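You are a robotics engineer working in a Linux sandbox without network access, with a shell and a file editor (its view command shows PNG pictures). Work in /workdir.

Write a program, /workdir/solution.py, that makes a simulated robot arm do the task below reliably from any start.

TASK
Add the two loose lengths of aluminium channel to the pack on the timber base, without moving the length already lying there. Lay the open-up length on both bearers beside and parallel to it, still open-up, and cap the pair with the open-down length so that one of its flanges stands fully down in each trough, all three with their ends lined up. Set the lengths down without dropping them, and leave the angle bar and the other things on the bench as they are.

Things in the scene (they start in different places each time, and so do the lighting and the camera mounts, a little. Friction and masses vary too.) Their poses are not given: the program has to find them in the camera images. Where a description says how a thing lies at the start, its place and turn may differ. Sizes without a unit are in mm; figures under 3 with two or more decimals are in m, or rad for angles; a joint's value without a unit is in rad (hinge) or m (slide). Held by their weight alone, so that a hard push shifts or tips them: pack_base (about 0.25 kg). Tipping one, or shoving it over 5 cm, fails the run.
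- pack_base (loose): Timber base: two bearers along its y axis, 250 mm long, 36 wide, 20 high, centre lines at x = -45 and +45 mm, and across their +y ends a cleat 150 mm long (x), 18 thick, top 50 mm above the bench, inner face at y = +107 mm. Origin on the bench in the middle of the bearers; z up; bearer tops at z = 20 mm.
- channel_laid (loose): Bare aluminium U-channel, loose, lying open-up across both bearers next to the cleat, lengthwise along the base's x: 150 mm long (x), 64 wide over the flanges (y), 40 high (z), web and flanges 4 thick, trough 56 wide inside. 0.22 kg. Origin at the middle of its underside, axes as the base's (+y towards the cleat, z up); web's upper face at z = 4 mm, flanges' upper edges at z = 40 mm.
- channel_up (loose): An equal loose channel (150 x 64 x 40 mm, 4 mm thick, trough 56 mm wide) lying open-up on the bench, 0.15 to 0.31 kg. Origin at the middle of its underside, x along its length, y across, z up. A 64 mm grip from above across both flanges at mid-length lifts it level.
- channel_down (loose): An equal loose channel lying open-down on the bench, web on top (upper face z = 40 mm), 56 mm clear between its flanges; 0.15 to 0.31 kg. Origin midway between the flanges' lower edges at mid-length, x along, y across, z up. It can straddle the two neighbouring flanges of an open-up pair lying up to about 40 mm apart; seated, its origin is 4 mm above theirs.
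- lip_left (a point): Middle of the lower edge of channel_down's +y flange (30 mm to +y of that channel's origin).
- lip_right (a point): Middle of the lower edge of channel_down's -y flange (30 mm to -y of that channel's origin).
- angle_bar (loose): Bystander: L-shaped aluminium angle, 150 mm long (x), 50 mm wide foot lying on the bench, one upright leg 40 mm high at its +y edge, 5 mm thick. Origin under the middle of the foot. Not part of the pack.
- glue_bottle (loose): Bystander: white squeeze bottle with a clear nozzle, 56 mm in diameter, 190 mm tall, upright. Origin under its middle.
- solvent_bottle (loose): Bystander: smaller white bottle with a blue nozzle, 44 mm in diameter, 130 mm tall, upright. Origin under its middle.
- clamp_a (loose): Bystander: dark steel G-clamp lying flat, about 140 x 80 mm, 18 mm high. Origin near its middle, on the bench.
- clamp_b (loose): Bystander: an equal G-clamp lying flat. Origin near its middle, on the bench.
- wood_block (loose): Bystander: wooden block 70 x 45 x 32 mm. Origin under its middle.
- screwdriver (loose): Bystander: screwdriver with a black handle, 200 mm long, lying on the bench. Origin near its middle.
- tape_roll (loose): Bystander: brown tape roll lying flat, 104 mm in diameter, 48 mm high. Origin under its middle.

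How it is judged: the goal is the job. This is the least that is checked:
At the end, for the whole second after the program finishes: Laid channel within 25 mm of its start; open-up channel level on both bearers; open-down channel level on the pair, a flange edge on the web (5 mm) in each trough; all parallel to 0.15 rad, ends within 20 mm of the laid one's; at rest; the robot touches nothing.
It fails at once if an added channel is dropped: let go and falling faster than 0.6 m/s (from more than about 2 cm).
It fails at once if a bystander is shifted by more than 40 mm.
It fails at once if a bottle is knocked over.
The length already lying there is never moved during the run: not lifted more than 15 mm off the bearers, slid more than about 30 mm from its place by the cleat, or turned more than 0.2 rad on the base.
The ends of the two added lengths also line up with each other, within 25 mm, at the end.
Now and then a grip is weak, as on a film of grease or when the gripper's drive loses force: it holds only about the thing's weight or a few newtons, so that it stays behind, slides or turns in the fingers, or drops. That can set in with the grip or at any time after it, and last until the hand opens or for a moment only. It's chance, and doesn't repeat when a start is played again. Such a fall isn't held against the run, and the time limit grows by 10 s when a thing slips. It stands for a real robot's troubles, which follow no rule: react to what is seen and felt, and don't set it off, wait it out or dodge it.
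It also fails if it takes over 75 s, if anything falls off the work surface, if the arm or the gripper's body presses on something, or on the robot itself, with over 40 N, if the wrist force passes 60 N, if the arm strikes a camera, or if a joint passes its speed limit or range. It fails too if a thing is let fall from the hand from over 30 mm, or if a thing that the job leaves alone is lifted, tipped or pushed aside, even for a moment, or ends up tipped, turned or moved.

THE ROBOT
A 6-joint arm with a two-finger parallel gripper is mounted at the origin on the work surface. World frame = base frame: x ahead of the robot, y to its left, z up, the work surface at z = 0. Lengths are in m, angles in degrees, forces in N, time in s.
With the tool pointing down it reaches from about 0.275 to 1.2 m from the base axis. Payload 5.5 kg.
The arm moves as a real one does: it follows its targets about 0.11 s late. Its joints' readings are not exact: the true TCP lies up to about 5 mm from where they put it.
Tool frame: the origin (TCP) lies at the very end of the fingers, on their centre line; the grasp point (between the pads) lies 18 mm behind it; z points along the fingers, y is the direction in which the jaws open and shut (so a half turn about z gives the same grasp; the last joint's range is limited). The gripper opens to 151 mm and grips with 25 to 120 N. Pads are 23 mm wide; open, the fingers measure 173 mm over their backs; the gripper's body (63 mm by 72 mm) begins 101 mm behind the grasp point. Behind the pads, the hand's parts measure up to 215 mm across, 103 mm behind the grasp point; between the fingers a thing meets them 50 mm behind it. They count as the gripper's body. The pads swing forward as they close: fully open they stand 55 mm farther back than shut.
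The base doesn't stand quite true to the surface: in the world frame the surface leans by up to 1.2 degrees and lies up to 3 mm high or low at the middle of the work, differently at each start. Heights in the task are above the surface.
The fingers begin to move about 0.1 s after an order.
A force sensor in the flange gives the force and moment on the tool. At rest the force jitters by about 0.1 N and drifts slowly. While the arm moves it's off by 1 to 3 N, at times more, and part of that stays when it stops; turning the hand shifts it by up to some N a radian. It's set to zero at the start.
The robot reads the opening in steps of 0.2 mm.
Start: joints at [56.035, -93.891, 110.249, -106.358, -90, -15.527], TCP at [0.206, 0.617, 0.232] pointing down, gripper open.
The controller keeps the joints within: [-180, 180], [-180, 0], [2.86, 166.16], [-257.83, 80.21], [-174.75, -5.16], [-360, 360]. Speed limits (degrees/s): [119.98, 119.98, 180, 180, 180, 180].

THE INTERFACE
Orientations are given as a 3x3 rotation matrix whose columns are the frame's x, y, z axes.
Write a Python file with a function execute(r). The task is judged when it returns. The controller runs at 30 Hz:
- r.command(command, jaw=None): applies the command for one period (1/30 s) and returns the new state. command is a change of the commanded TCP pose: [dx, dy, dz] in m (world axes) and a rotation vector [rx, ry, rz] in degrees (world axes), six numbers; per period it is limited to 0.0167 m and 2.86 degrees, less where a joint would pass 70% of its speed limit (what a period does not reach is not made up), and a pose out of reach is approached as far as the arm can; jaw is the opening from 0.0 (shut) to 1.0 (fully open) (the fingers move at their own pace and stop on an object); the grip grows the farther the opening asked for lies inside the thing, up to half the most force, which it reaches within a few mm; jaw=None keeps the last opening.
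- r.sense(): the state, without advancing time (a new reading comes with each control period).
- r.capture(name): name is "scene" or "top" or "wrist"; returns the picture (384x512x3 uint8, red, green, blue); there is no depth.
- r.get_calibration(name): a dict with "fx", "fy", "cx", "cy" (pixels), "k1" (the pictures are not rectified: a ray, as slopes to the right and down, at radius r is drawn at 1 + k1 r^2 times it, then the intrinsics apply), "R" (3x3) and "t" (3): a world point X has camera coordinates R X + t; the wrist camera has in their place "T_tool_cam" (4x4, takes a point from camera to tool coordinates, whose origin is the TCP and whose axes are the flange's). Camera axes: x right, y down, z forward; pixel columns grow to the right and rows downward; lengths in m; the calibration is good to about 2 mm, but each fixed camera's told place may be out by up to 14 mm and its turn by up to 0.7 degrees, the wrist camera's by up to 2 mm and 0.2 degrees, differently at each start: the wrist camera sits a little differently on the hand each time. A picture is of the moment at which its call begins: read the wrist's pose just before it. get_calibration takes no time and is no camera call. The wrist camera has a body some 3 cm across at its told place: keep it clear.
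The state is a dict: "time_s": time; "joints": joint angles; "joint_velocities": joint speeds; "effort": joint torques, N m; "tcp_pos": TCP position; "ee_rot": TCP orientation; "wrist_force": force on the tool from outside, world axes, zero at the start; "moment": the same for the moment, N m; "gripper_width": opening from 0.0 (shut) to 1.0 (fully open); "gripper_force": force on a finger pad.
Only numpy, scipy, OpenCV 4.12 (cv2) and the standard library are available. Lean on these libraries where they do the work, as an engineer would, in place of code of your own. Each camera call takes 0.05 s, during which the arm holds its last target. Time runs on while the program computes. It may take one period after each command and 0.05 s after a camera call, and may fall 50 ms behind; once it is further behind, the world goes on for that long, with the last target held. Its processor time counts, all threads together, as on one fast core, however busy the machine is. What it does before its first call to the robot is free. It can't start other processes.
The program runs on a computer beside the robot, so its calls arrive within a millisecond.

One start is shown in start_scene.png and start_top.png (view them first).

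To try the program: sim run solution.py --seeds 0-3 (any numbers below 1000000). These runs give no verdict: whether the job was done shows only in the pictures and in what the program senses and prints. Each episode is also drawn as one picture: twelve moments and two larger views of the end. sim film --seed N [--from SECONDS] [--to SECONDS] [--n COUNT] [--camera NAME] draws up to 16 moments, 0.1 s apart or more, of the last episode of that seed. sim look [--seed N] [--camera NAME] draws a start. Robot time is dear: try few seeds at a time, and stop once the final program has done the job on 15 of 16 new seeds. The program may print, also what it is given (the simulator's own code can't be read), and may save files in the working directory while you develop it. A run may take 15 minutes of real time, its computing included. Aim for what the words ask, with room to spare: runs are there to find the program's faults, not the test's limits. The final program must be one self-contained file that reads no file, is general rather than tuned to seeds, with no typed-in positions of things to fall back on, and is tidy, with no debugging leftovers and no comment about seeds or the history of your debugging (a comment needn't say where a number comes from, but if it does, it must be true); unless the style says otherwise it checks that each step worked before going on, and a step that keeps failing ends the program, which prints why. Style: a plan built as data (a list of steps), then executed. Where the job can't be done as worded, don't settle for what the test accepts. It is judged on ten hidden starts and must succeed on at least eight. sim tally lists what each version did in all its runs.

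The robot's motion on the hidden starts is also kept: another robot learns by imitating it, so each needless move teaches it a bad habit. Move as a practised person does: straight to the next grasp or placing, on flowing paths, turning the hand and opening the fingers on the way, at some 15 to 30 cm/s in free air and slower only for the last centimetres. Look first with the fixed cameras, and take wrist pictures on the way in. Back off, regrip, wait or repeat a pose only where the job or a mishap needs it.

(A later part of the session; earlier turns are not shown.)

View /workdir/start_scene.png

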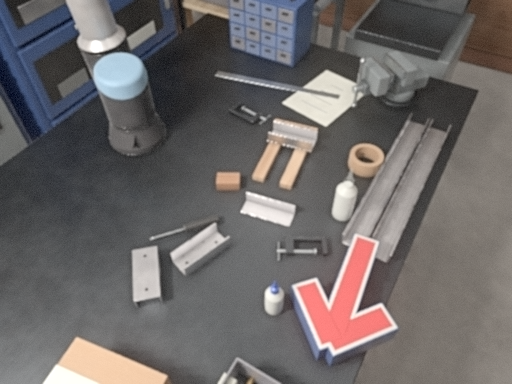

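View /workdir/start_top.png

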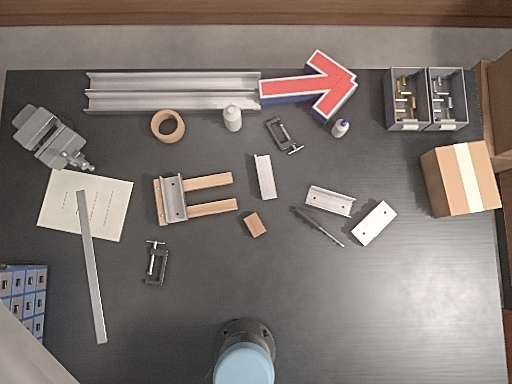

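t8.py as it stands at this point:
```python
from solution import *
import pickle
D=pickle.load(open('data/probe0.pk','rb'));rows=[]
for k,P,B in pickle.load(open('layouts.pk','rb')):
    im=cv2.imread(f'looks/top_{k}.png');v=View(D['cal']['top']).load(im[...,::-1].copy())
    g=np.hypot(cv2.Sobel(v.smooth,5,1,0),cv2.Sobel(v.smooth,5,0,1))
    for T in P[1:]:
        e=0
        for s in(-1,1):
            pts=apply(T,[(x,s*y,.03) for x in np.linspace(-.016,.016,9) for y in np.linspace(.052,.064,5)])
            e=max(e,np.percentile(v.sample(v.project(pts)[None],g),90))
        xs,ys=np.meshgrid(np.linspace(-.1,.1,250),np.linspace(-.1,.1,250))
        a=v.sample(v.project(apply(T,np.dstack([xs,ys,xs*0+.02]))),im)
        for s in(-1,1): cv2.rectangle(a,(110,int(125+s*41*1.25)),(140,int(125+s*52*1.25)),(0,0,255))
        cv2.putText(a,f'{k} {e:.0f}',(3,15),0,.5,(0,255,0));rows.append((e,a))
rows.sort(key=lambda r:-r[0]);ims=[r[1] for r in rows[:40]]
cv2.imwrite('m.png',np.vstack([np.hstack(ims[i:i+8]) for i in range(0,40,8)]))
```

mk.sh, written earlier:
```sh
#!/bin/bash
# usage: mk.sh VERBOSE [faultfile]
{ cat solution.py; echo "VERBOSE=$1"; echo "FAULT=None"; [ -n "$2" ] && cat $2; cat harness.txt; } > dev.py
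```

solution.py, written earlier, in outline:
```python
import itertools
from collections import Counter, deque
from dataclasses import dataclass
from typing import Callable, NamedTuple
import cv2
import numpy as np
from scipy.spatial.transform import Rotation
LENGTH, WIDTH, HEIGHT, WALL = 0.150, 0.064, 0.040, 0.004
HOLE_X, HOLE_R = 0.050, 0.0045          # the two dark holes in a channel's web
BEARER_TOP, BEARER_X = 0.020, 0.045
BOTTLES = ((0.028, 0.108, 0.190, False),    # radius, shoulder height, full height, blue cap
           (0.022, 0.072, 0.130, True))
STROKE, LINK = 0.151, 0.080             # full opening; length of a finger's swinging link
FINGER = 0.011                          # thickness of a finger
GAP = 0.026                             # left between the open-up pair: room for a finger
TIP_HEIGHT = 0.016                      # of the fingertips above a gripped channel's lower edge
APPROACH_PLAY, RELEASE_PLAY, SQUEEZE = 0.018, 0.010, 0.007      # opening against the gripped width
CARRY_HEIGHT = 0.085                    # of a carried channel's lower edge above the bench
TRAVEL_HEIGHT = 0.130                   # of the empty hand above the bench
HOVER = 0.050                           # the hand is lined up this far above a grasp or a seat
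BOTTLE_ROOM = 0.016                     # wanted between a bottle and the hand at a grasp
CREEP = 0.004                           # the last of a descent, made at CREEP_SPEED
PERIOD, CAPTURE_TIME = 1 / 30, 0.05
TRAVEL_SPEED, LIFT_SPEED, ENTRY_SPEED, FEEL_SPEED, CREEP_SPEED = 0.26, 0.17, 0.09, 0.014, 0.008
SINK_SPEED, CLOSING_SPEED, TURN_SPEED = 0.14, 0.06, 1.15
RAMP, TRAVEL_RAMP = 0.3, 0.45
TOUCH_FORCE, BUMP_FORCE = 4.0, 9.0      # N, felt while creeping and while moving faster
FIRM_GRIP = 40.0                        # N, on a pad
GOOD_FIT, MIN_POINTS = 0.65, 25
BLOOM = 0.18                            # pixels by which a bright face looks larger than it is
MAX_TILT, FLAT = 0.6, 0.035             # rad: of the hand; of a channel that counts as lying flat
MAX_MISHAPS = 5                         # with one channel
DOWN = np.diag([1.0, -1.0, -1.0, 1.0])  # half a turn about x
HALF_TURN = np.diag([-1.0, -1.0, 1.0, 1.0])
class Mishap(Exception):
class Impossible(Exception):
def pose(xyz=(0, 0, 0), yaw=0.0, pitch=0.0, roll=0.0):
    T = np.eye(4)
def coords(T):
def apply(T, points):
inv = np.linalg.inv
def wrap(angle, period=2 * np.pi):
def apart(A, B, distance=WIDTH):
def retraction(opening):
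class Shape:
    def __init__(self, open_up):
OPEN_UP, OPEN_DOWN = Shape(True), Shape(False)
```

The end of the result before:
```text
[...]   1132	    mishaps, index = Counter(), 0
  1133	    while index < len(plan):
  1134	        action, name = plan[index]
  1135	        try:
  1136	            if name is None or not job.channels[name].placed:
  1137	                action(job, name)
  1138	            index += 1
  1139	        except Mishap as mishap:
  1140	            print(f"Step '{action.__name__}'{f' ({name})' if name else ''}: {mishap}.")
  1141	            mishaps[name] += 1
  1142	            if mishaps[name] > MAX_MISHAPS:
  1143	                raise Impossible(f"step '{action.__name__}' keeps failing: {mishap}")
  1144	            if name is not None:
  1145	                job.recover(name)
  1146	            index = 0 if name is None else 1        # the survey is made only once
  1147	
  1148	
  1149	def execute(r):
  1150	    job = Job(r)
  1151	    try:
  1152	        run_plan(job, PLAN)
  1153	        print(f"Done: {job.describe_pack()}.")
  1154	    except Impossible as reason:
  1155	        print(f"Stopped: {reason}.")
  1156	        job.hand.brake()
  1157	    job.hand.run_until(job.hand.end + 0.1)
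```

```bash
cd /workdir && sed -n 268,350p solution.py; sed -n 876,898p solution.py; python3 show.py 25; cat mk.sh; sim tally | tail -40
```

View /workdir/m.png

```text
    for reach in reaches:
        index, uv, normal = view.outline(shape, T, others)
        if len(index) < MIN_POINTS:
            return T, 0.0
        smear = np.abs((view.flow(apply(T, shape.points[index])) * normal).sum(1)) * (not held)
        spread = np.hypot(1, 0.006 * smear)
        offsets = np.arange(-reach - 1, reach + 1.01, 0.5)
        profile = view.sample(uv[:, None] + (offsets + BLOOM + swelling * smear[:, None])[..., None] * normal[:, None])
        slope = profile[:, :-2] - profile[:, 2:]
        slope = np.where(backed[index, None], np.abs(slope), slope)
        peak = (slope[:, 1:-1] * np.exp(-0.5 * (offsets[2:-2] / reach) ** 2)
                * ((slope[:, 1:-1] >= slope[:, :-2]) & (slope[:, 1:-1] >= slope[:, 2:]))).argmax(1) + 1
        a, b, c = (slope[np.arange(len(peak)), peak + k] for k in (-1, 0, 1))
        error = (offsets[peak + 1] + np.clip(0.25 * (c - a) / np.maximum(2 * b - a - c, 1e-3), -0.5, 0.5)) / spread
        trust = np.clip((b * spread - 4) / 16, 0, 1)

        in_cam = view.to_cam @ T
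        R = in_cam[:3, :3]
        jac = cv2.projectPoints(shape.points[index] @ R.T, np.zeros(3), in_cam[:3, 3].copy(), view.K, view.dist)[1]
        jac = np.einsum("ni,nij->nj", normal, jac[:, :6].reshape(-1, 2, 6))
        jac = np.c_[jac[:, 3:] @ R, jac[:, :3] @ R, smear] / spread[:, None]
        away = inv(T) @ prior
        pull = np.r_[away[:3, 3], cv2.Rodrigues(away[:3, :3])[0][:, 0], 0.004 - swelling]
        step = np.zeros(7)
        for width in np.geomspace(reach, 0.5, 5):
            weight = trust / (1 + ((error - jac @ step) / width) ** 2) ** 2
            step = np.linalg.solve(jac.T * weight @ jac + stiffness, jac.T @ (weight * error) + stiffness @ pull)
        move = np.eye(4)
        move[:3, :3], move[:3, 3] = cv2.Rodrigues(step[3:6])[0], step[:3]
        T, swelling = T @ move, swelling + step[6]
    return T, np.average(trust * np.exp(-0.5 * ((error - jac @ step) / 0.8) ** 2), weights=1.1 - backed[index])


def find_holes(view):
    """Pixels of small dark spots that have bright metal all round them."""
    radius = HOLE_R * view.K[0, 0] / (view.eye[2] - HEIGHT)
    spots = cv2.GaussianBlur(view.metal, (0, 0), 1.3 * radius) - cv2.GaussianBlur(view.metal, (0, 0), 0.6 * radius)
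    v, u = np.nonzero((spots == cv2.dilate(spots, np.ones((5, 5)))) & (spots > 6) & (view.free > 0))
    if not len(u):
        return np.zeros((0, 2))
    uv = np.c_[u, v].astype(float)
    angles = np.arange(12) * np.pi / 6
    ring = view.sample(uv[:, None] + (1.4 * radius + 1) * np.c_[np.cos(angles), np.sin(angles)])
    depth = ring.min(1) - view.smooth[v, u]
    best = np.argsort(-depth)[:30]
    return uv[best[depth[best] > 12]]


def hole_pairs(view, holes, shape, z, slack):
    """Level poses at height z that put the channel's holes on two of the spots."""
    if len(holes) < 2:
        return
    for a, b in itertools.combinations(view.on_level(holes, z + shape.hole_z), 2):
        if abs(np.linalg.norm(a - b) - 2 * HOLE_X) < slack:
            yield pose(np.r_[(a + b)[:2] / 2, z], np.arctan2(*(b - a)[1::-1]))


def timber_beside(view, T):
    """Share of timber colour where the bearers would run out on the channel's -y side."""
    points = [(x, y, 0) for x in (-BEARER_X, BEARER_X) for y in np.linspace(-0.17, -0.07, 10)]
    red, green, blue = view.sample(view.project(apply(T, points))[None], view.image)[0].astype(float).T
    return np.mean((red > 1.12 * blue + 5) & (green > blue) & (red > 110))


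def find_bottle(view, radius, shoulder, blue_cap, channels):
    """Foot of the best match to a white upright bottle, by the direction of its edges and its colours."""
    gradient = cv2.Sobel(view.metal, cv2.CV_32F, 1, 0) + 1j * cv2.Sobel(view.metal, cv2.CV_32F, 0, 1)
    doubled = gradient ** 2 / (np.abs(gradient) ** 2 + 45.0 ** 2)      # the same for either sign of contrast
    doubled = np.dstack([doubled.real, doubled.imag]).astype(np.float32)
    colour = cv2.blur(view.image, (3, 3)).astype(np.float32)
    blueness = colour[..., 2] - colour[..., 0]

    v, u = np.nonzero((cv2.erode(view.smooth, np.ones((3, 3))) > 85) & (np.abs(blueness) < 45))
    feet = view.on_level(np.c_[u, v], shoulder / 2) * [1, 1, 0]
    feet = feet[(np.linalg.norm(feet, axis=1) < 0.95) & (feet[:, 0] > 0.25) & (np.abs(feet[:, 1]) < 0.6)]
    for T in channels:
        feet = feet[(np.abs(apply(inv(T), feet)[:, :2]) > [LENGTH / 2 + 0.015, WIDTH / 2 + 0.015]).any(1)]
    feet = feet[::1 + len(feet) // 30000]
    low, high = view.project(feet), view.project(feet + [0, 0, shoulder])
    lean = np.angle((high - low) @ [1, 1j])[:, None]

    # Points round the foot, round the shoulder, up both sides and round the cap.
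    arc, ring, side = np.linspace(-1.3, 1.3, 8), np.arange(8) * np.pi / 4, np.linspace(0.1, 1, 5)
        before, bottom = channel.pose, hand.goal
        if not (self.look(name) or self.look(name)) or apart(before, channel.pose, 0.008):
            raise Mishap("it is not where it was last seen")
        hand.steer(channel.pose @ inv(before) @ pose(bottom[:3], *bottom[3:]))
        if hand.meets_something(hand.end - 0.15, force):
            channel.blocked, channel.fell = (*channel.blocked, bottom[:3]), True
            raise Mishap("a finger came down on something")

    def grip(self, name):
        """Closes gently until the pads press firmly at the width expected."""
        hand, channel = self.hand, self.channels[name]
        width, deadline = channel.grasp.width, hand.now + 0.85
        closed = max(width - SQUEEZE, 0)
        while not (hand.firm and hand.width < width + 0.002):
            if hand.now > deadline:
                if abs(hand.width - width) > 0.002:
                    channel.blocked += (hand.goal[:3],)
                raise Mishap("the fingers have no firm hold of it")
            hand.opening = max(hand.opening - CLOSING_SPEED * PERIOD, closed)
            hand.step()
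        hand.opening = closed
        x, y, z, yaw, pitch, _ = coords(inv(hand.pose) @ channel.pose)
        channel.grip = pose((x, np.copysign(channel.grasp.y, y), z), np.pi * round(yaw / np.pi), pitch)
#!/bin/bash
# usage: mk.sh VERBOSE [faultfile]
{ cat solution.py; echo "VERBOSE=$1"; echo "FAULT=None"; [ -n "$2" ] && cat $2; cat harness.txt; } > dev.py
versions 1-2: 2 runs
version 3, dev.py: 1 runs, on seeds 25; peak wrist force 12 N, highest fall 0 mm, largest shift of a thing to be left alone 0 mm
version 4, dev.py: 3 runs, on seeds 27,38,42; peak wrist force 12 N, highest fall 0 mm, largest shift of a thing to be left alone 0 mm
version 5, dev.py: 1 runs, on seeds 3; peak wrist force 11 N, highest fall 51 mm, largest shift of a thing to be left alone 0 mm
version 6, dev.py: 1 runs, on seeds 3; peak wrist force 11 N, highest fall 36 mm, largest shift of a thing to be left alone 22 mm
version 7, dev.py: 6 runs, on seeds 1000-1005; peak wrist force 18 N, highest fall 6 mm, largest shift of a thing to be left alone 0 mm
version 8, dev.py: 6 runs, on seeds 1002,1005-1009; peak wrist force 12 N, highest fall 0 mm, largest shift of a thing to be left alone 0 mm
version 9, dev.py: 1 runs, on seeds 3; peak wrist force 11 N, highest fall 44 mm, largest shift of a thing to be left alone 1 mm
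version 10, dev.py: 1 runs, on seeds 5; peak wrist force 71 N, highest fall 37 mm, largest shift of a thing to be left alone 0 mm
version 11, dev.py: 1 runs, on seeds 8; peak wrist force 11 N, highest fall 35 mm, largest shift of a thing to be left alone 2 mm
version 12, dev.py: 1 runs, on seeds 5; peak wrist force 11 N, highest fall 37 mm, largest shift of a thing to be left alone 0 mm
version 13, dev.py: 1 runs, on seeds 31; peak wrist force 10 N, highest fall 0 mm, largest shift of a thing to be left alone 0 mm
version 14, dev.py: 3 runs, on seeds 50,55,81; peak wrist force 13 N, highest fall 7 mm, largest shift of a thing to be left alone 0 mm
The program as it stands hasn't run.
```

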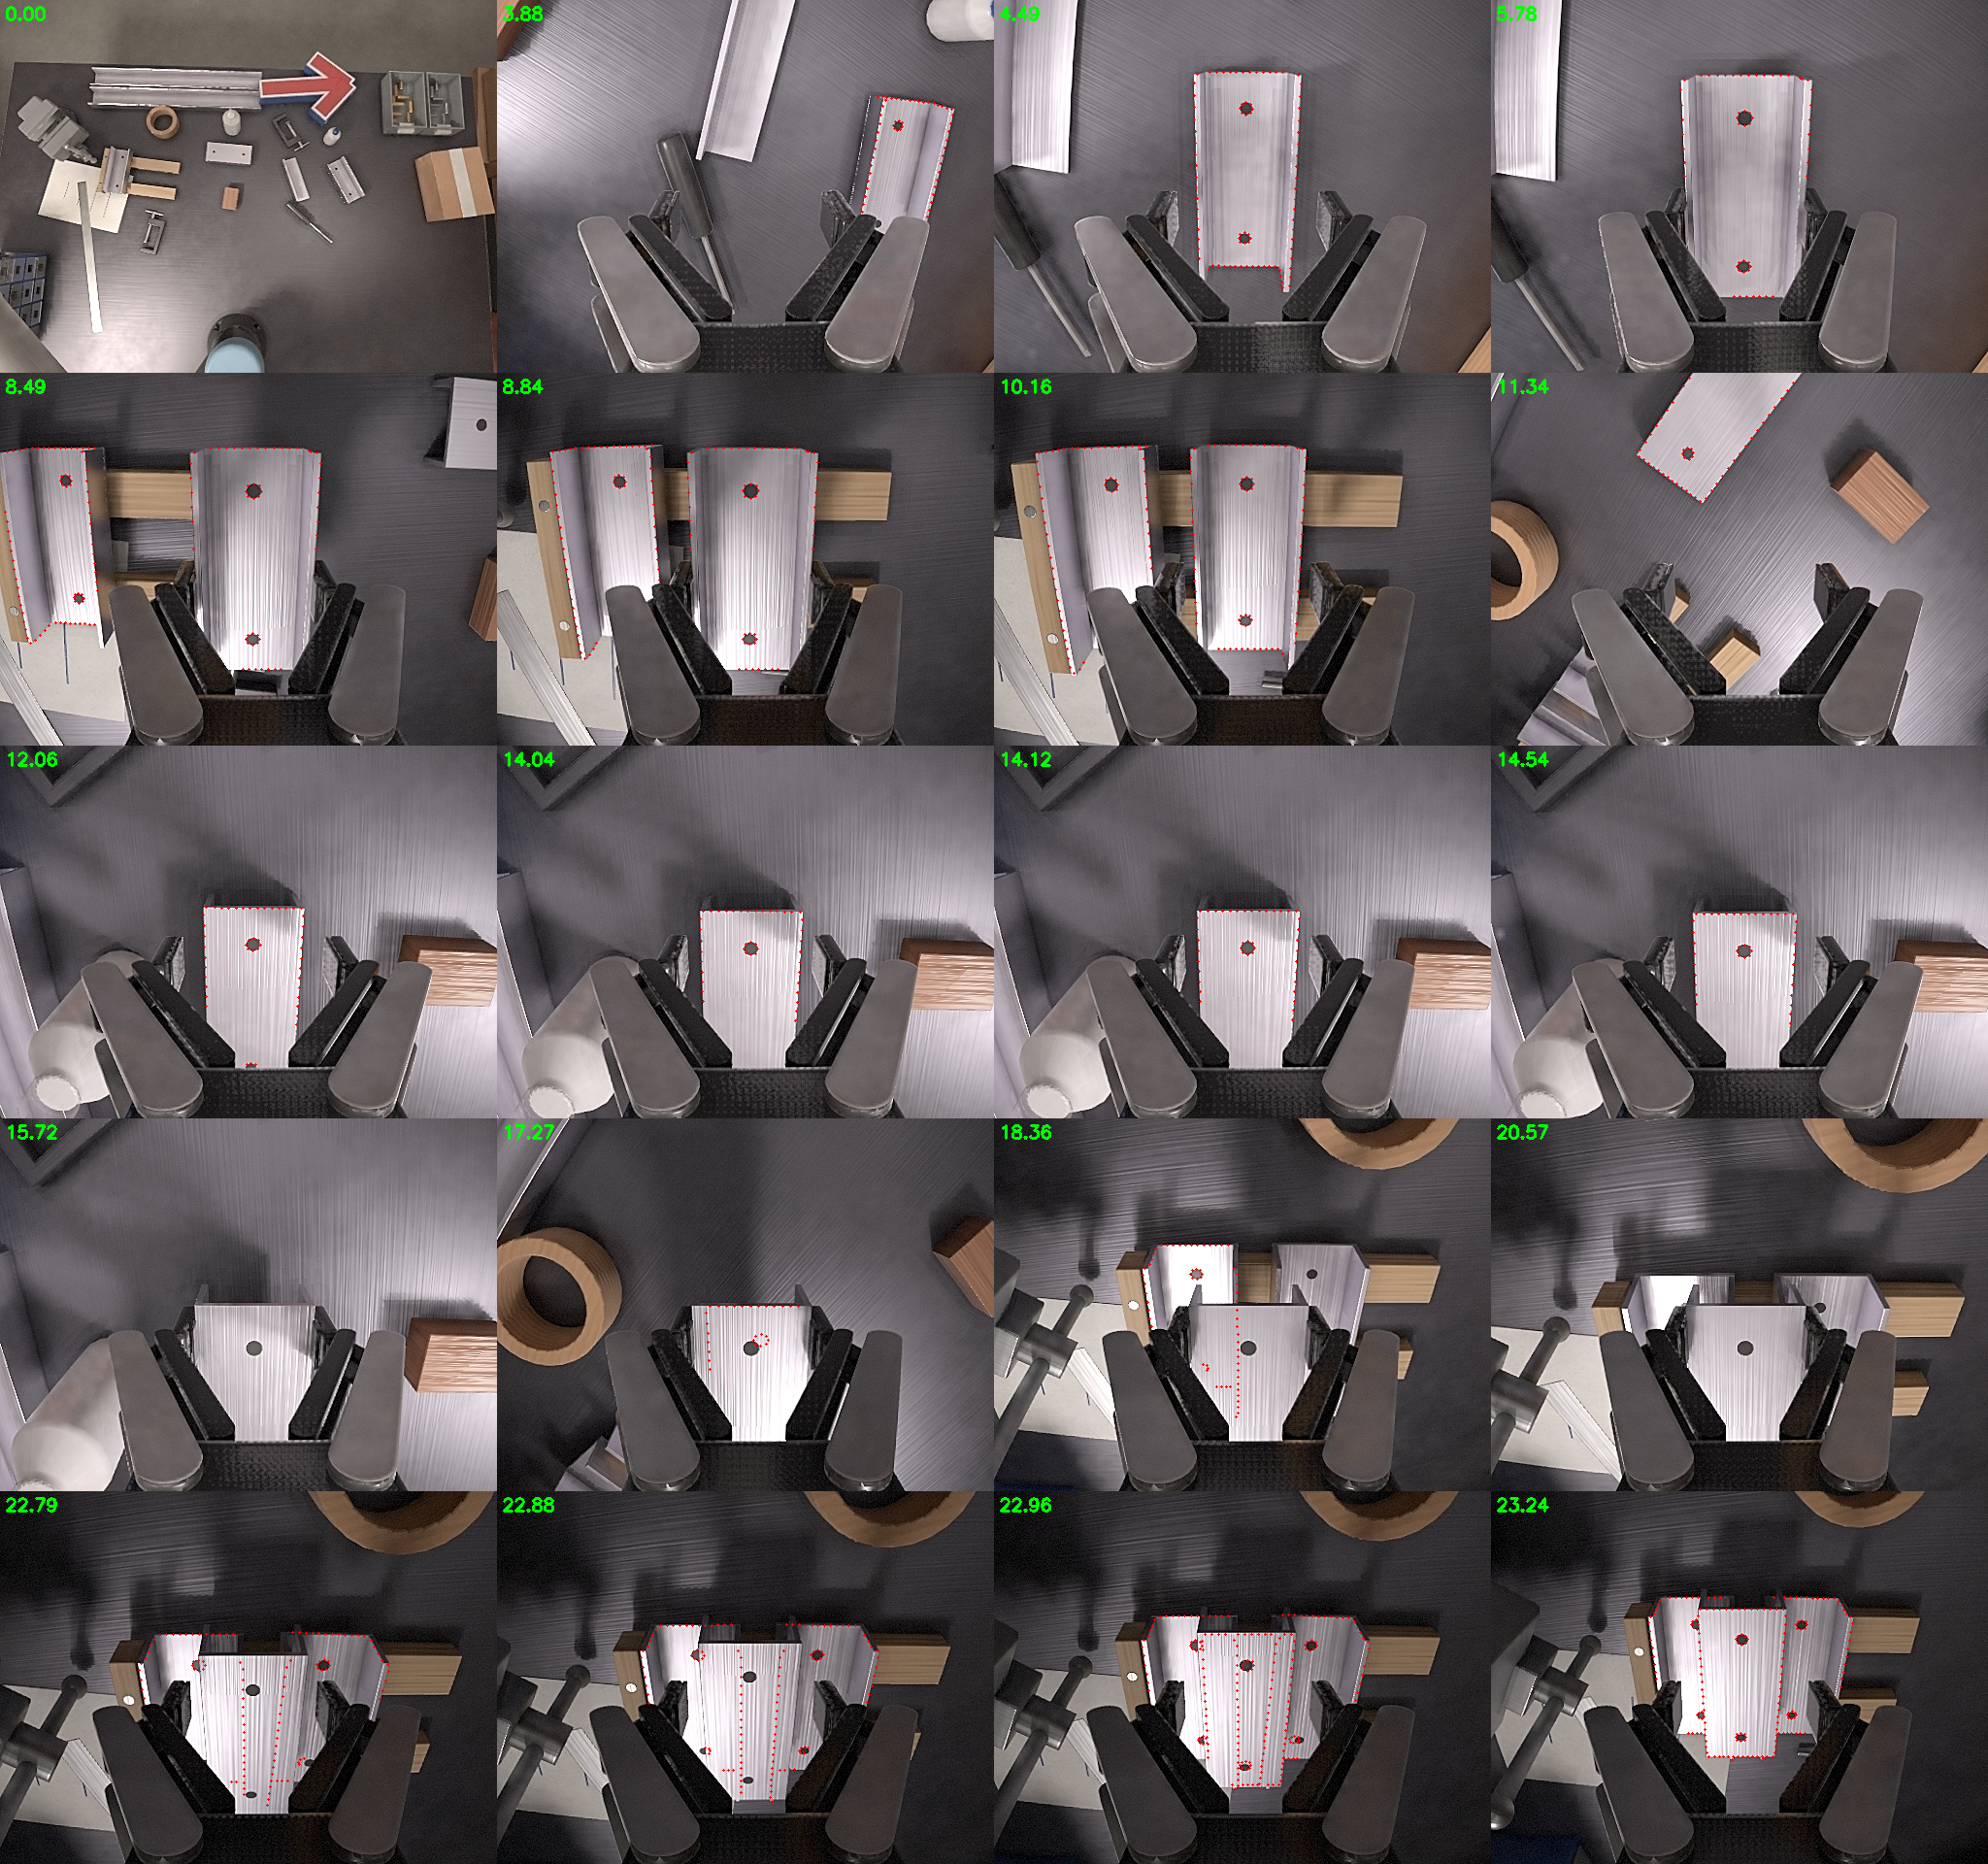

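```bash
cd /workdir && cat t6.py; cat t7.py; cat lg.py; python3 lg.py 25 12.6 14.0
```

```bash
cd /workdir && cat harness.txt f1.txt ed.py; cat show.py
```

```text
from solution import *
import pickle,time
np.set_printoptions(precision=0,suppress=True,linewidth=170)
class R:
    def __init__(s): s.T=pose((.206,.617,.232),1.249);s.t=0;s.log=[]
    def sense(s): return dict(time_s=s.t,ee_rot=(s.T@DOWN)[:3,:3],tcp_pos=s.T[:3,3].copy(),wrist_force=np.zeros(3),gripper_width=.5,gripper_force=0)
    def get_calibration(s,n): return None
    def command(s,c,j):
        s.T[:3,3]+=c[:3];s.T[:3,:3]=Rotation.from_rotvec(c[3:],degrees=True).as_matrix()@s.T[:3,:3];s.t+=1/30;s.log.append(coords(s.T));return s.sense()
for k,P,B in pickle.load(open('layouts.pk','rb')):
    r=R();j=Job(r);h=j.hand;j.bottles=B
    j.channels={n:Channel(s,T) for n,s,T in zip(('laid','up','down'),(OPEN_UP,OPEN_UP,OPEN_DOWN),P)}
    res=[];mx=0;info=[]
    def leg(target,height,grip):
        global mx
        t0=time.process_time();n=len(r.log);a=h.goal;travel(h,target,height,B,grip);mx=max(mx,time.process_time()-t0)
        h.run_until(h.slowing);h.moves.append(vertical(-HOVER,h.now,ENTRY_SPEED));h.run_until(h.end)
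        p=np.array(r.log[n:]);d=(h.goal-a)[:2];d/=np.linalg.norm(d)
        res.append(bottle_clearance(p,B,grip).min()*1e3);info.append((int(np.abs((p[:,:2]-a[:2])@[-d[1],d[0]]).max()*1e3),int(p[:,2].max()*1e3)))
    gx=[]
    for n in('up','down'):
        c=j.channels[n];g=j.choose_grasp(n);gx.append((round(g.x*1e3),g.width,g.tip))
        ab=min((pose((0,0,HOVER))@g.frame@t for t in(np.eye(4),HALF_TURN)),key=lambda a:h.turn_needed(c.pose@a))
        leg(c.pose@ab,TRAVEL_HEIGHT,None);G=inv(h.pose)@c.pose
        h.moves.append(vertical(CARRY_HEIGHT,h.now,LIFT_SPEED));h.run_until(h.now+.45)
        leg(j.hand_over(j.seat(n),G,HOVER),CARRY_HEIGHT-G[2,3],G);c.pose=h.pose@G
        h.moves.append(vertical(TRAVEL_HEIGHT-h.goal[2],h.now,LIFT_SPEED));h.run_until(h.now+.45)
    if min(res)<28 or any(i[0]>10 for i in info) or any(g!=(0,WIDTH,TIP_HEIGHT) for g in gx): print(k,np.array(res),info,[g if g[1:]!=(WIDTH,TIP_HEIGHT) else g[0] for g in gx],round(r.t,1),round(mx,3))
import pickle,sys
src=open('solution.py').read().replace("    return T, np.average","    DBG[:]=[swelling,np.mean(smear)]\n    return T, np.average")
DBG=[];exec(src)
np.set_printoptions(precision=1,suppress=True,linewidth=170)
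def P_(s): T=np.eye(4);T[:3,:3]=s['ee_rot'];T[:3,3]=s['tcp_pos'];return T
for k in map(int,sys.argv[1:]):
    D=pickle.load(open(f'data/run{k:03d}.pk','rb'));L=D['log'];ts=np.array([l[2]['time_s'] for l in L]);rows=[]
    for n,s,im,fits in D['shots']:
        if n!='wrist': continue
        i=np.abs(ts-s['time_s']).argmin();T=P_(s);dr=P_(L[i-1][2])@inv(T)
        v=View(D['cal']['wrist'],T,s['gripper_width']*STROKE,dr).load(im)
        F=[(OPEN_UP if u else OPEN_DOWN,P) for u,P in fits]
        for j,(sh,P) in enumerate(F):
            held=s['gripper_force']>5 and np.linalg.norm((P-T)[:2,3])<.012
            if held and P[2,3]>.05: continue
            o=F[:j]+F[j+1:];Q=P.copy()
            if not held: Q[2,3]=0.0 if P[1,3]<.1 else (.02 if sh is OPEN_UP else .024); Q=align(v,sh,Q,.015,o)
            R,x=refine(v,sh,Q,(.01,.01,.006,.04,.04,.05),o,held=held)
            if held: R[2,3]-=T[2,3]-min(l[2]['tcp_pos'][2] for l in L[max(i-20,0):i])
            rows.append((round(P[1,3]*20),s['time_s'],'held' if held else '    ',P[:3,3]*1e3,R[:3,3]*1e3,np.degrees(R[:2,2]),round(x,2),round(DBG[0]*1e3,1),round(DBG[1]),(T-P_(L[i-1][2]))[:3,3]*3e4))
    print(k)
    for r in sorted(rows,key=lambda r:r[:2]): print('  %.1f'%r[1],*r[2:])
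import pickle,sys,numpy as np
D=pickle.load(open(f'data/run{int(sys.argv[1]):03d}.pk','rb'))
for c,j,s,C in D['log']:
    if float(sys.argv[2])<s['time_s']<float(sys.argv[3]): print('%.3f cmd z %.1f z %.1f jaw %.1f w %.1f gf %.1f'%(s['time_s'],C[2,3]*1e3,s['tcp_pos'][2]*1e3,j*151,s['gripper_width']*151,s['gripper_force']),np.round(s['wrist_force'],1),np.round(s['moment'],2))
print()
12.608 cmd z 11.2 z 12.1 jaw 74.0 w 80.3 gf 0.0 [-5.2  1.2 -0.3] [ 0.03 -0.01  0.14]
12.642 cmd z 11.2 z 11.6 jaw 72.0 w 78.3 gf 0.0 [-5.2  1.5 -0.2] [ 0.02 -0.03  0.15]
12.675 cmd z 11.2 z 11.3 jaw 70.0 w 76.3 gf 0.0 [-5.4  1.3  0.1] [ 0.02 -0.02  0.14]
12.708 cmd z 11.2 z 11.2 jaw 68.0 w 74.4 gf 0.0 [-5.3  1.4  0.1] [ 0.02 -0.02  0.15]
12.742 cmd z 11.2 z 11.1 jaw 66.0 w 72.4 gf 0.0 [-5.1  1.2  0.3] [ 0.03 -0.02  0.14]
12.775 cmd z 11.2 z 11.1 jaw 64.0 w 70.4 gf 0.0 [-5.1  1.   0.3] [ 0.04 -0.02  0.13]
12.808 cmd z 11.2 z 11.1 jaw 62.0 w 68.4 gf 0.0 [-5.1  1.1  0.5] [ 0.01 -0.01  0.14]
12.842 cmd z 11.2 z 11.1 jaw 60.0 w 66.2 gf 0.0 [-5.1  1.1  0.4] [ 0.02 -0.01  0.13]
12.875 cmd z 11.2 z 11.1 jaw 58.0 w 64.2 gf 0.0 [-5.1  0.9  0.4] [ 0.02 -0.02  0.14]
12.908 cmd z 11.2 z 11.4 jaw 57.0 w 63.1 gf 38.7 [-4.7  1.6  2.6] [0.23 0.13 0.13]
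12.942 cmd z 11.2 z 11.7 jaw 57.0 w 62.4 gf 64.3 [-4.1  1.7  5.3] [0.14 0.01 0.12]
12.975 cmd z 11.2 z 11.6 jaw 57.0 w 62.4 gf 64.4 [-4.6  1.3  6.8] [0.05 0.12 0.1 ]
13.008 cmd z 11.7 z 11.6 jaw 57.0 w 62.4 gf 64.4 [-4.6  1.4  6.1] [0.08 0.09 0.12]
13.042 cmd z 12.7 z 11.7 jaw 57.0 w 62.4 gf 64.0 [-3.9  1.   2.3] [-0.03 -0.23  0.1 ]
13.075 cmd z 14.7 z 11.8 jaw 57.0 w 62.4 gf 64.4 [-4.8  0.9 -1.6] [-0.01 -0.06  0.12]
13.108 cmd z 17.5 z 12.2 jaw 57.0 w 62.4 gf 64.4 [-5.3  1.6 -2.8] [-0.03 -0.04  0.12]
13.142 cmd z 21.3 z 13.3 jaw 57.0 w 62.4 gf 64.3 [-5.3  1.3 -3.2] [ 0.01 -0.04  0.13]
13.175 cmd z 25.9 z 15.3 jaw 57.0 w 63.5 gf 20.6 [-5.   0.8 -2.9] [ 0.05 -0.04  0.13]
13.208 cmd z 30.4 z 18.0 jaw 57.0 w 64.0 gf 7.9 [-4.9  0.8 -2.4] [ 0.03 -0.04  0.14]
13.242 cmd z 33.4 z 21.6 jaw 57.0 w 64.0 gf 6.1 [-5.6  0.9 -1.8] [0.   0.   0.13]
13.275 cmd z 34.5 z 25.5 jaw 57.0 w 64.0 gf 5.0 [-5.6  1.  -1.3] [0.01 0.13 0.14]
13.308 cmd z 34.6 z 29.1 jaw 57.0 w 64.0 gf 4.2 [-5.9  1.2  0.7] [0.02 0.07 0.16]
13.342 cmd z 34.6 z 31.7 jaw 57.0 w 64.0 gf 3.1 [-5.4  0.8  1.6] [0.   0.07 0.15]
13.375 cmd z 34.6 z 33.3 jaw 57.0 w 63.7 gf 2.3 [-5.5  1.1  0.7] [0.01 0.05 0.15]
13.408 cmd z 34.6 z 34.2 jaw 57.0 w 60.0 gf 4.6 [-4.7  0.8 11.2] [0.03 0.01 0.14]
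13.442 cmd z 34.6 z 34.9 jaw 74.0 w 57.3 gf 0.5 [-4.4  0.8  2.8] [-0.05 -0.15  0.13]
13.475 cmd z 34.6 z 35.0 jaw 74.0 w 57.1 gf 1.7 [-5.3  1.   3.6] [-0.01 -0.1   0.15]
13.508 cmd z 34.6 z 35.0 jaw 74.0 w 57.1 gf 1.9 [-4.9  1.1  3.9] [-0.02 -0.14  0.14]
13.542 cmd z 34.6 z 34.9 jaw 74.0 w 60.9 gf 0.0 [-5.3  1.2  0. ] [ 0.01 -0.01  0.14]
13.575 cmd z 34.6 z 34.8 jaw 74.0 w 65.9 gf 0.0 [-5.   1.3  0. ] [0.03 0.03 0.14]
13.608 cmd z 34.6 z 34.7 jaw 74.0 w 71.3 gf 0.0 [-5.5  1.   0.3] [0.02 0.   0.13]
13.642 cmd z 34.7 z 34.6 jaw 74.0 w 73.7 gf 0.0 [-5.1  1.   0.3] [ 0.02 -0.02  0.15]
13.675 cmd z 35.1 z 34.6 jaw 74.0 w 73.9 gf 0.0 [-5.1  1.  -0.1] [ 0.01 -0.03  0.15]
13.708 cmd z 36.2 z 34.7 jaw 74.0 w 73.9 gf 0.0 [-5.1  0.8 -0.1] [ 0.02 -0.02  0.13]
13.742 cmd z 38.0 z 34.9 jaw 74.0 w 73.9 gf 0.0 [-4.9  1.2 -0.7] [ 0.01 -0.01  0.14]
13.775 cmd z 40.4 z 35.5 jaw 74.0 w 73.9 gf 0.0 [-4.9  1.  -1.1] [-0.01 -0.02  0.14]
13.808 cmd z 43.0 z 36.7 jaw 74.0 w 73.9 gf 0.0 [-5.4  1.3 -0.6] [ 0.02 -0.02  0.14]
13.842 cmd z 45.7 z 38.4 jaw 74.0 w 73.9 gf 0.0 [-5.   1.6 -0.7] [ 0.01 -0.01  0.13]
13.875 cmd z 48.0 z 40.5 jaw 74.0 w 73.9 gf 0.0 [-5.   0.9 -0.8] [ 0.02 -0.    0.15]
13.908 cmd z 49.8 z 42.9 jaw 74.0 w 73.9 gf 0.0 [-5.2  1.   0.2] [ 0.01 -0.02  0.13]
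13.942 cmd z 50.8 z 45.3 jaw 74.0 w 73.9 gf 0.0 [-5.3  1.   0.4] [ 0.01 -0.01  0.14]
13.975 cmd z 51.2 z 47.4 jaw 74.0 w 73.9 gf 0.0 [-5.4  0.8  1.5] [ 0.01 -0.01  0.14]
```

```text

# ======== development harness
import pickle, os, time
np.set_printoptions(precision=1,suppress=True,linewidth=170)
def _show(T):
    c=coords(T); return np.r_[c[:3]*1e3,np.degrees(c[3:])]
class _Proxy:
    def __init__(s,r): s.r=r; s.log=[]; s.shots=[]; s.until=-1; s.jaw=None; s.hook=None
    def sense(s): return s.r.sense()
    def get_calibration(s,n): return s.r.get_calibration(n)
    def capture(s,n):
        st=s.r.sense(); im=s.r.capture(n); s.shots.append([n,st,im,[]]); return im
    def command(s,c,jaw=None):
        t=s.r.sense()['time_s']
        if s.hook: s.hook(s,t)
        if t<s.until: jaw=s.jaw
        st=s.r.command(c,jaw); s.log.append((np.array(c),jaw,st,_J[0].hand.commanded.copy())); return st
_J=[None]; _last=[0]
_refine=refine
def refine(*a,**k):
    o=_refine(*a,**k); _last[0]=o[1]; return o
def _wrap_track(fn):
    def f(self,name,view,T):
        _last[0]=-1; n=self.points_in_sight(name,view,T) if self.channels[name].grip is None else 0
        ok=fn(self,name,view,T); c=self.channels[name]
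        if _last[0]>=0 and (VERBOSE or not ok or _last[0]<.8): print('   %.2f'%self.hand.state['time_s'],fn.__name__,name,ok,n,'%.2f'%_last[0],_show(c.pose if c.grip is None else c.grip),'hand',_show(T)[:4])
        if ok: self.hand.r.shots[-1][3].append((c.shape is OPEN_UP,c.pose if c.grip is None else T@c.grip))
        return ok
    return f
Job.track=_wrap_track(Job.track); Job.track_held=_wrap_track(Job.track_held)
_stop=Hand.stop_at_contact
def _s(self):
    print('   contact %.2f dF %.1f above plan %.1f'%(self.state['time_s'],self.forces[-1]-np.median(self.forces),(self.pose[2,3]-self.goal[2])*1e3-6)); _stop(self)
Hand.stop_at_contact=_s
_ff=find_fallen
def find_fallen(*a):
    t=time.process_time(); o=_ff(*a); print('   fallen',a[1] is OPEN_UP,o[0] is not None and _show(o[0]),round(o[1],2),round(time.process_time()-t,2)); return o
def _w(a):
    def f(job,name):
        _J[0]=job; P=job.hand.r; P.phase=(a.__name__,name,job.hand.state['time_s'])
        if VERBOSE: print('%.2f'%job.hand.state['time_s'],a.__name__,name)
        a(job,name)
        if a.__name__=='survey' and VERBOSE: print([_show(c.pose) for c in job.channels.values()],[b[0]*1e3 for b in job.bottles])
    f.__name__=a.__name__; return f
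PLAN=[Step(_w(s.action),s.channel) for s in PLAN]
_execute=execute
def execute(r):
    P=_Proxy(r); P.hook=FAULT
    try: _execute(P)
    finally:
        job=_J[0]; L=job.channels['laid'].pose
        for n in('up','down'): print(' rel',n,_show(inv(L)@job.channels[n].pose))
        q=np.array([coords(l[3]) for l in P.log])
        print(' bottles',len(job.bottles),'hand clearance %.0f'%(bottle_clearance(q,job.bottles).min()*1e3),'residual',_show(inv(job.hand.pose)@job.hand.commanded))
        f='data/run%03d.pk'%len(os.listdir('data')); print(' ',f)
        pickle.dump(dict(log=P.log,shots=P.shots,cal=job.cal),open(f,'wb'))
def make_fault(phase,name,delay,dur=0.17,jaw=0.45):
    done=[0]
    def hook(P,t):
        if not done[0] and P.phase[:2]==(phase,name) and t>P.phase[2]+delay:
            done[0]=1;P.until=t+dur;P.jaw=jaw;print('  FAULT',phase,name,round(t,2))
    return hook
def both(*h): return lambda P,t:[x(P,t) for x in h]
def edit(pairs,f='solution.py'):
    s=open(f).read()
    for a,b in pairs:
        assert s.count(a)==1,(s.count(a),a)
        s=s.replace(a,b)
    open(f,'w').write(s)
def between(a,b,new,f='solution.py'):
    s=open(f).read(); i=s.index(a); j=s.index(b,i)
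    open(f,'w').write(s[:i]+new+s[j:])
import sys,pickle
from solution import *
D=pickle.load(open(f'data/run{int(sys.argv[1]):03d}.pk','rb'))
ims=[]
for n,s,im,fits in D['shots']:
    a=im[...,::-1].copy()
    if n=='wrist':
        T=np.eye(4);T[:3,:3]=s['ee_rot'];T[:3,3]=s['tcp_pos']
        v=View(D['cal']['wrist'],T,s['gripper_width']*STROKE)
        F=[(OPEN_UP if u else OPEN_DOWN,P) for u,P in fits]
        for i,(sh,P) in enumerate(F):
            for p in v.outline(sh,P,F[:i]+F[i+1:])[1]: cv2.circle(a,tuple(p.round().astype(int)),1,(0,0,255),-1)
    cv2.putText(a,'%.2f'%s['time_s'],(5,20),0,.6,(0,255,0),2); ims.append(a)
if len(sys.argv)>2: ims=ims[int(sys.argv[2]):]
ims=ims[:20]
while len(ims)%4: ims.append(ims[0]*0)
cv2.imwrite('m.png',np.vstack([np.hstack(ims[i:i+4]) for i in range(0,len(ims),4)]))
L=D['log'];t=np.array([l[2]['time_s'] for l in L]);p=np.array([l[2]['tcp_pos'] for l in L])
v=np.r_[0,np.linalg.norm(np.diff(p,axis=0),axis=1)/np.diff(t)]
W=1800;a=np.full((640,W,3),255,np.uint8)
for y,sc,off,col in ((v,1000,320,(255,0,0)),(p[:,2],1000,320,(0,140,0)),(np.array([l[2]['wrist_force'][2] for l in L]),5,560,(0,0,255)),(np.array([l[2]['gripper_force'] for l in L]),2,620,(0,0,0)),(np.array([l[2]['gripper_width'] for l in L]),300,620,(200,0,200))):
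    cv2.polylines(a,[np.c_[t/t[-1]*(W-1),off-y*sc].astype(np.int32)],False,col,1,cv2.LINE_AA)
for k in range(int(t[-1])+1): cv2.putText(a,str(k),(int(k/t[-1]*W),335),0,.4,(0,0,0))
for k in range(4): cv2.line(a,(0,320-100*k),(W,320-100*k),(200,200,200))
cv2.imwrite('m2.png',a)
```

```bash
cd /workdir && cat > t8.py <<'E'
from solution import *
import pickle
from collections import Counter
D=pickle.load(open('data/run025.pk','rb'))
for sh in (OPEN_UP,OPEN_DOWN):
  out=[]
  for x in np.arange(-5,6)*.011:
    T=pose((.5,0,.1)); g=inv(Grasp(x).frame)
    v=View(D['cal']['wrist'],T@DOWN,.0624)
    out.append(len(v.outline(sh,T@g)[0]))
  print(out)
class R:
    def sense(s): return dict(time_s=0,ee_rot=DOWN[:3,:3],tcp_pos=np.zeros(3),wrist_force=np.zeros(3),gripper_width=.5,gripper_force=0)
    def get_calibration(s,n): return None
C=Counter()
for k,P,B in pickle.load(open('layouts.pk','rb')):
    j=Job(R());j.bottles=B
    j.channels={n:Channel(s,T) for n,s,T in zip(('laid','up','down'),(OPEN_UP,OPEN_UP,OPEN_DOWN),P)}
    for n in('up','down'):
        g=j.choose_grasp(n);C[n,abs(round(g.x*1e3))]+=1
        if abs(g.x)>.02: print(k,n,g.x,[round(1e3*bottle_clearance(coords(j.channels[n].pose@Grasp(x*np.sign(g.x)).frame)[None],B)[0]) for x in np.arange(6)*.011])
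print(sorted(C.items()))
E
python3 t8.py
```

```text
[59, 56, 69, 64, 56, 54, 51, 46, 42, 35, 26]
[51, 49, 60, 55, 50, 44, 38, 30, 26, 24, 19]
25 down 0.022 [-2, 7, 18, 27, 35, 44]
55 down 0.05499999999999999 [1, 1, 1, 3, 8, 15]
69 down -0.05499999999999999 [-6, -6, -2, 5, 14, 24]
81 down -0.033 [-6, 2, 11, 22, 31, 39]
104 down 0.022 [5, 14, 24, 33, 42, 51]
106 up -0.033 [-8, 0, 10, 21, 31, 37]
[(('down', 0), 114), (('down', 11), 1), (('down', 22), 2), (('down', 33), 1), (('down', 55), 2), (('up', 0), 118), (('up', 11), 1), (('up', 33), 1)]
```

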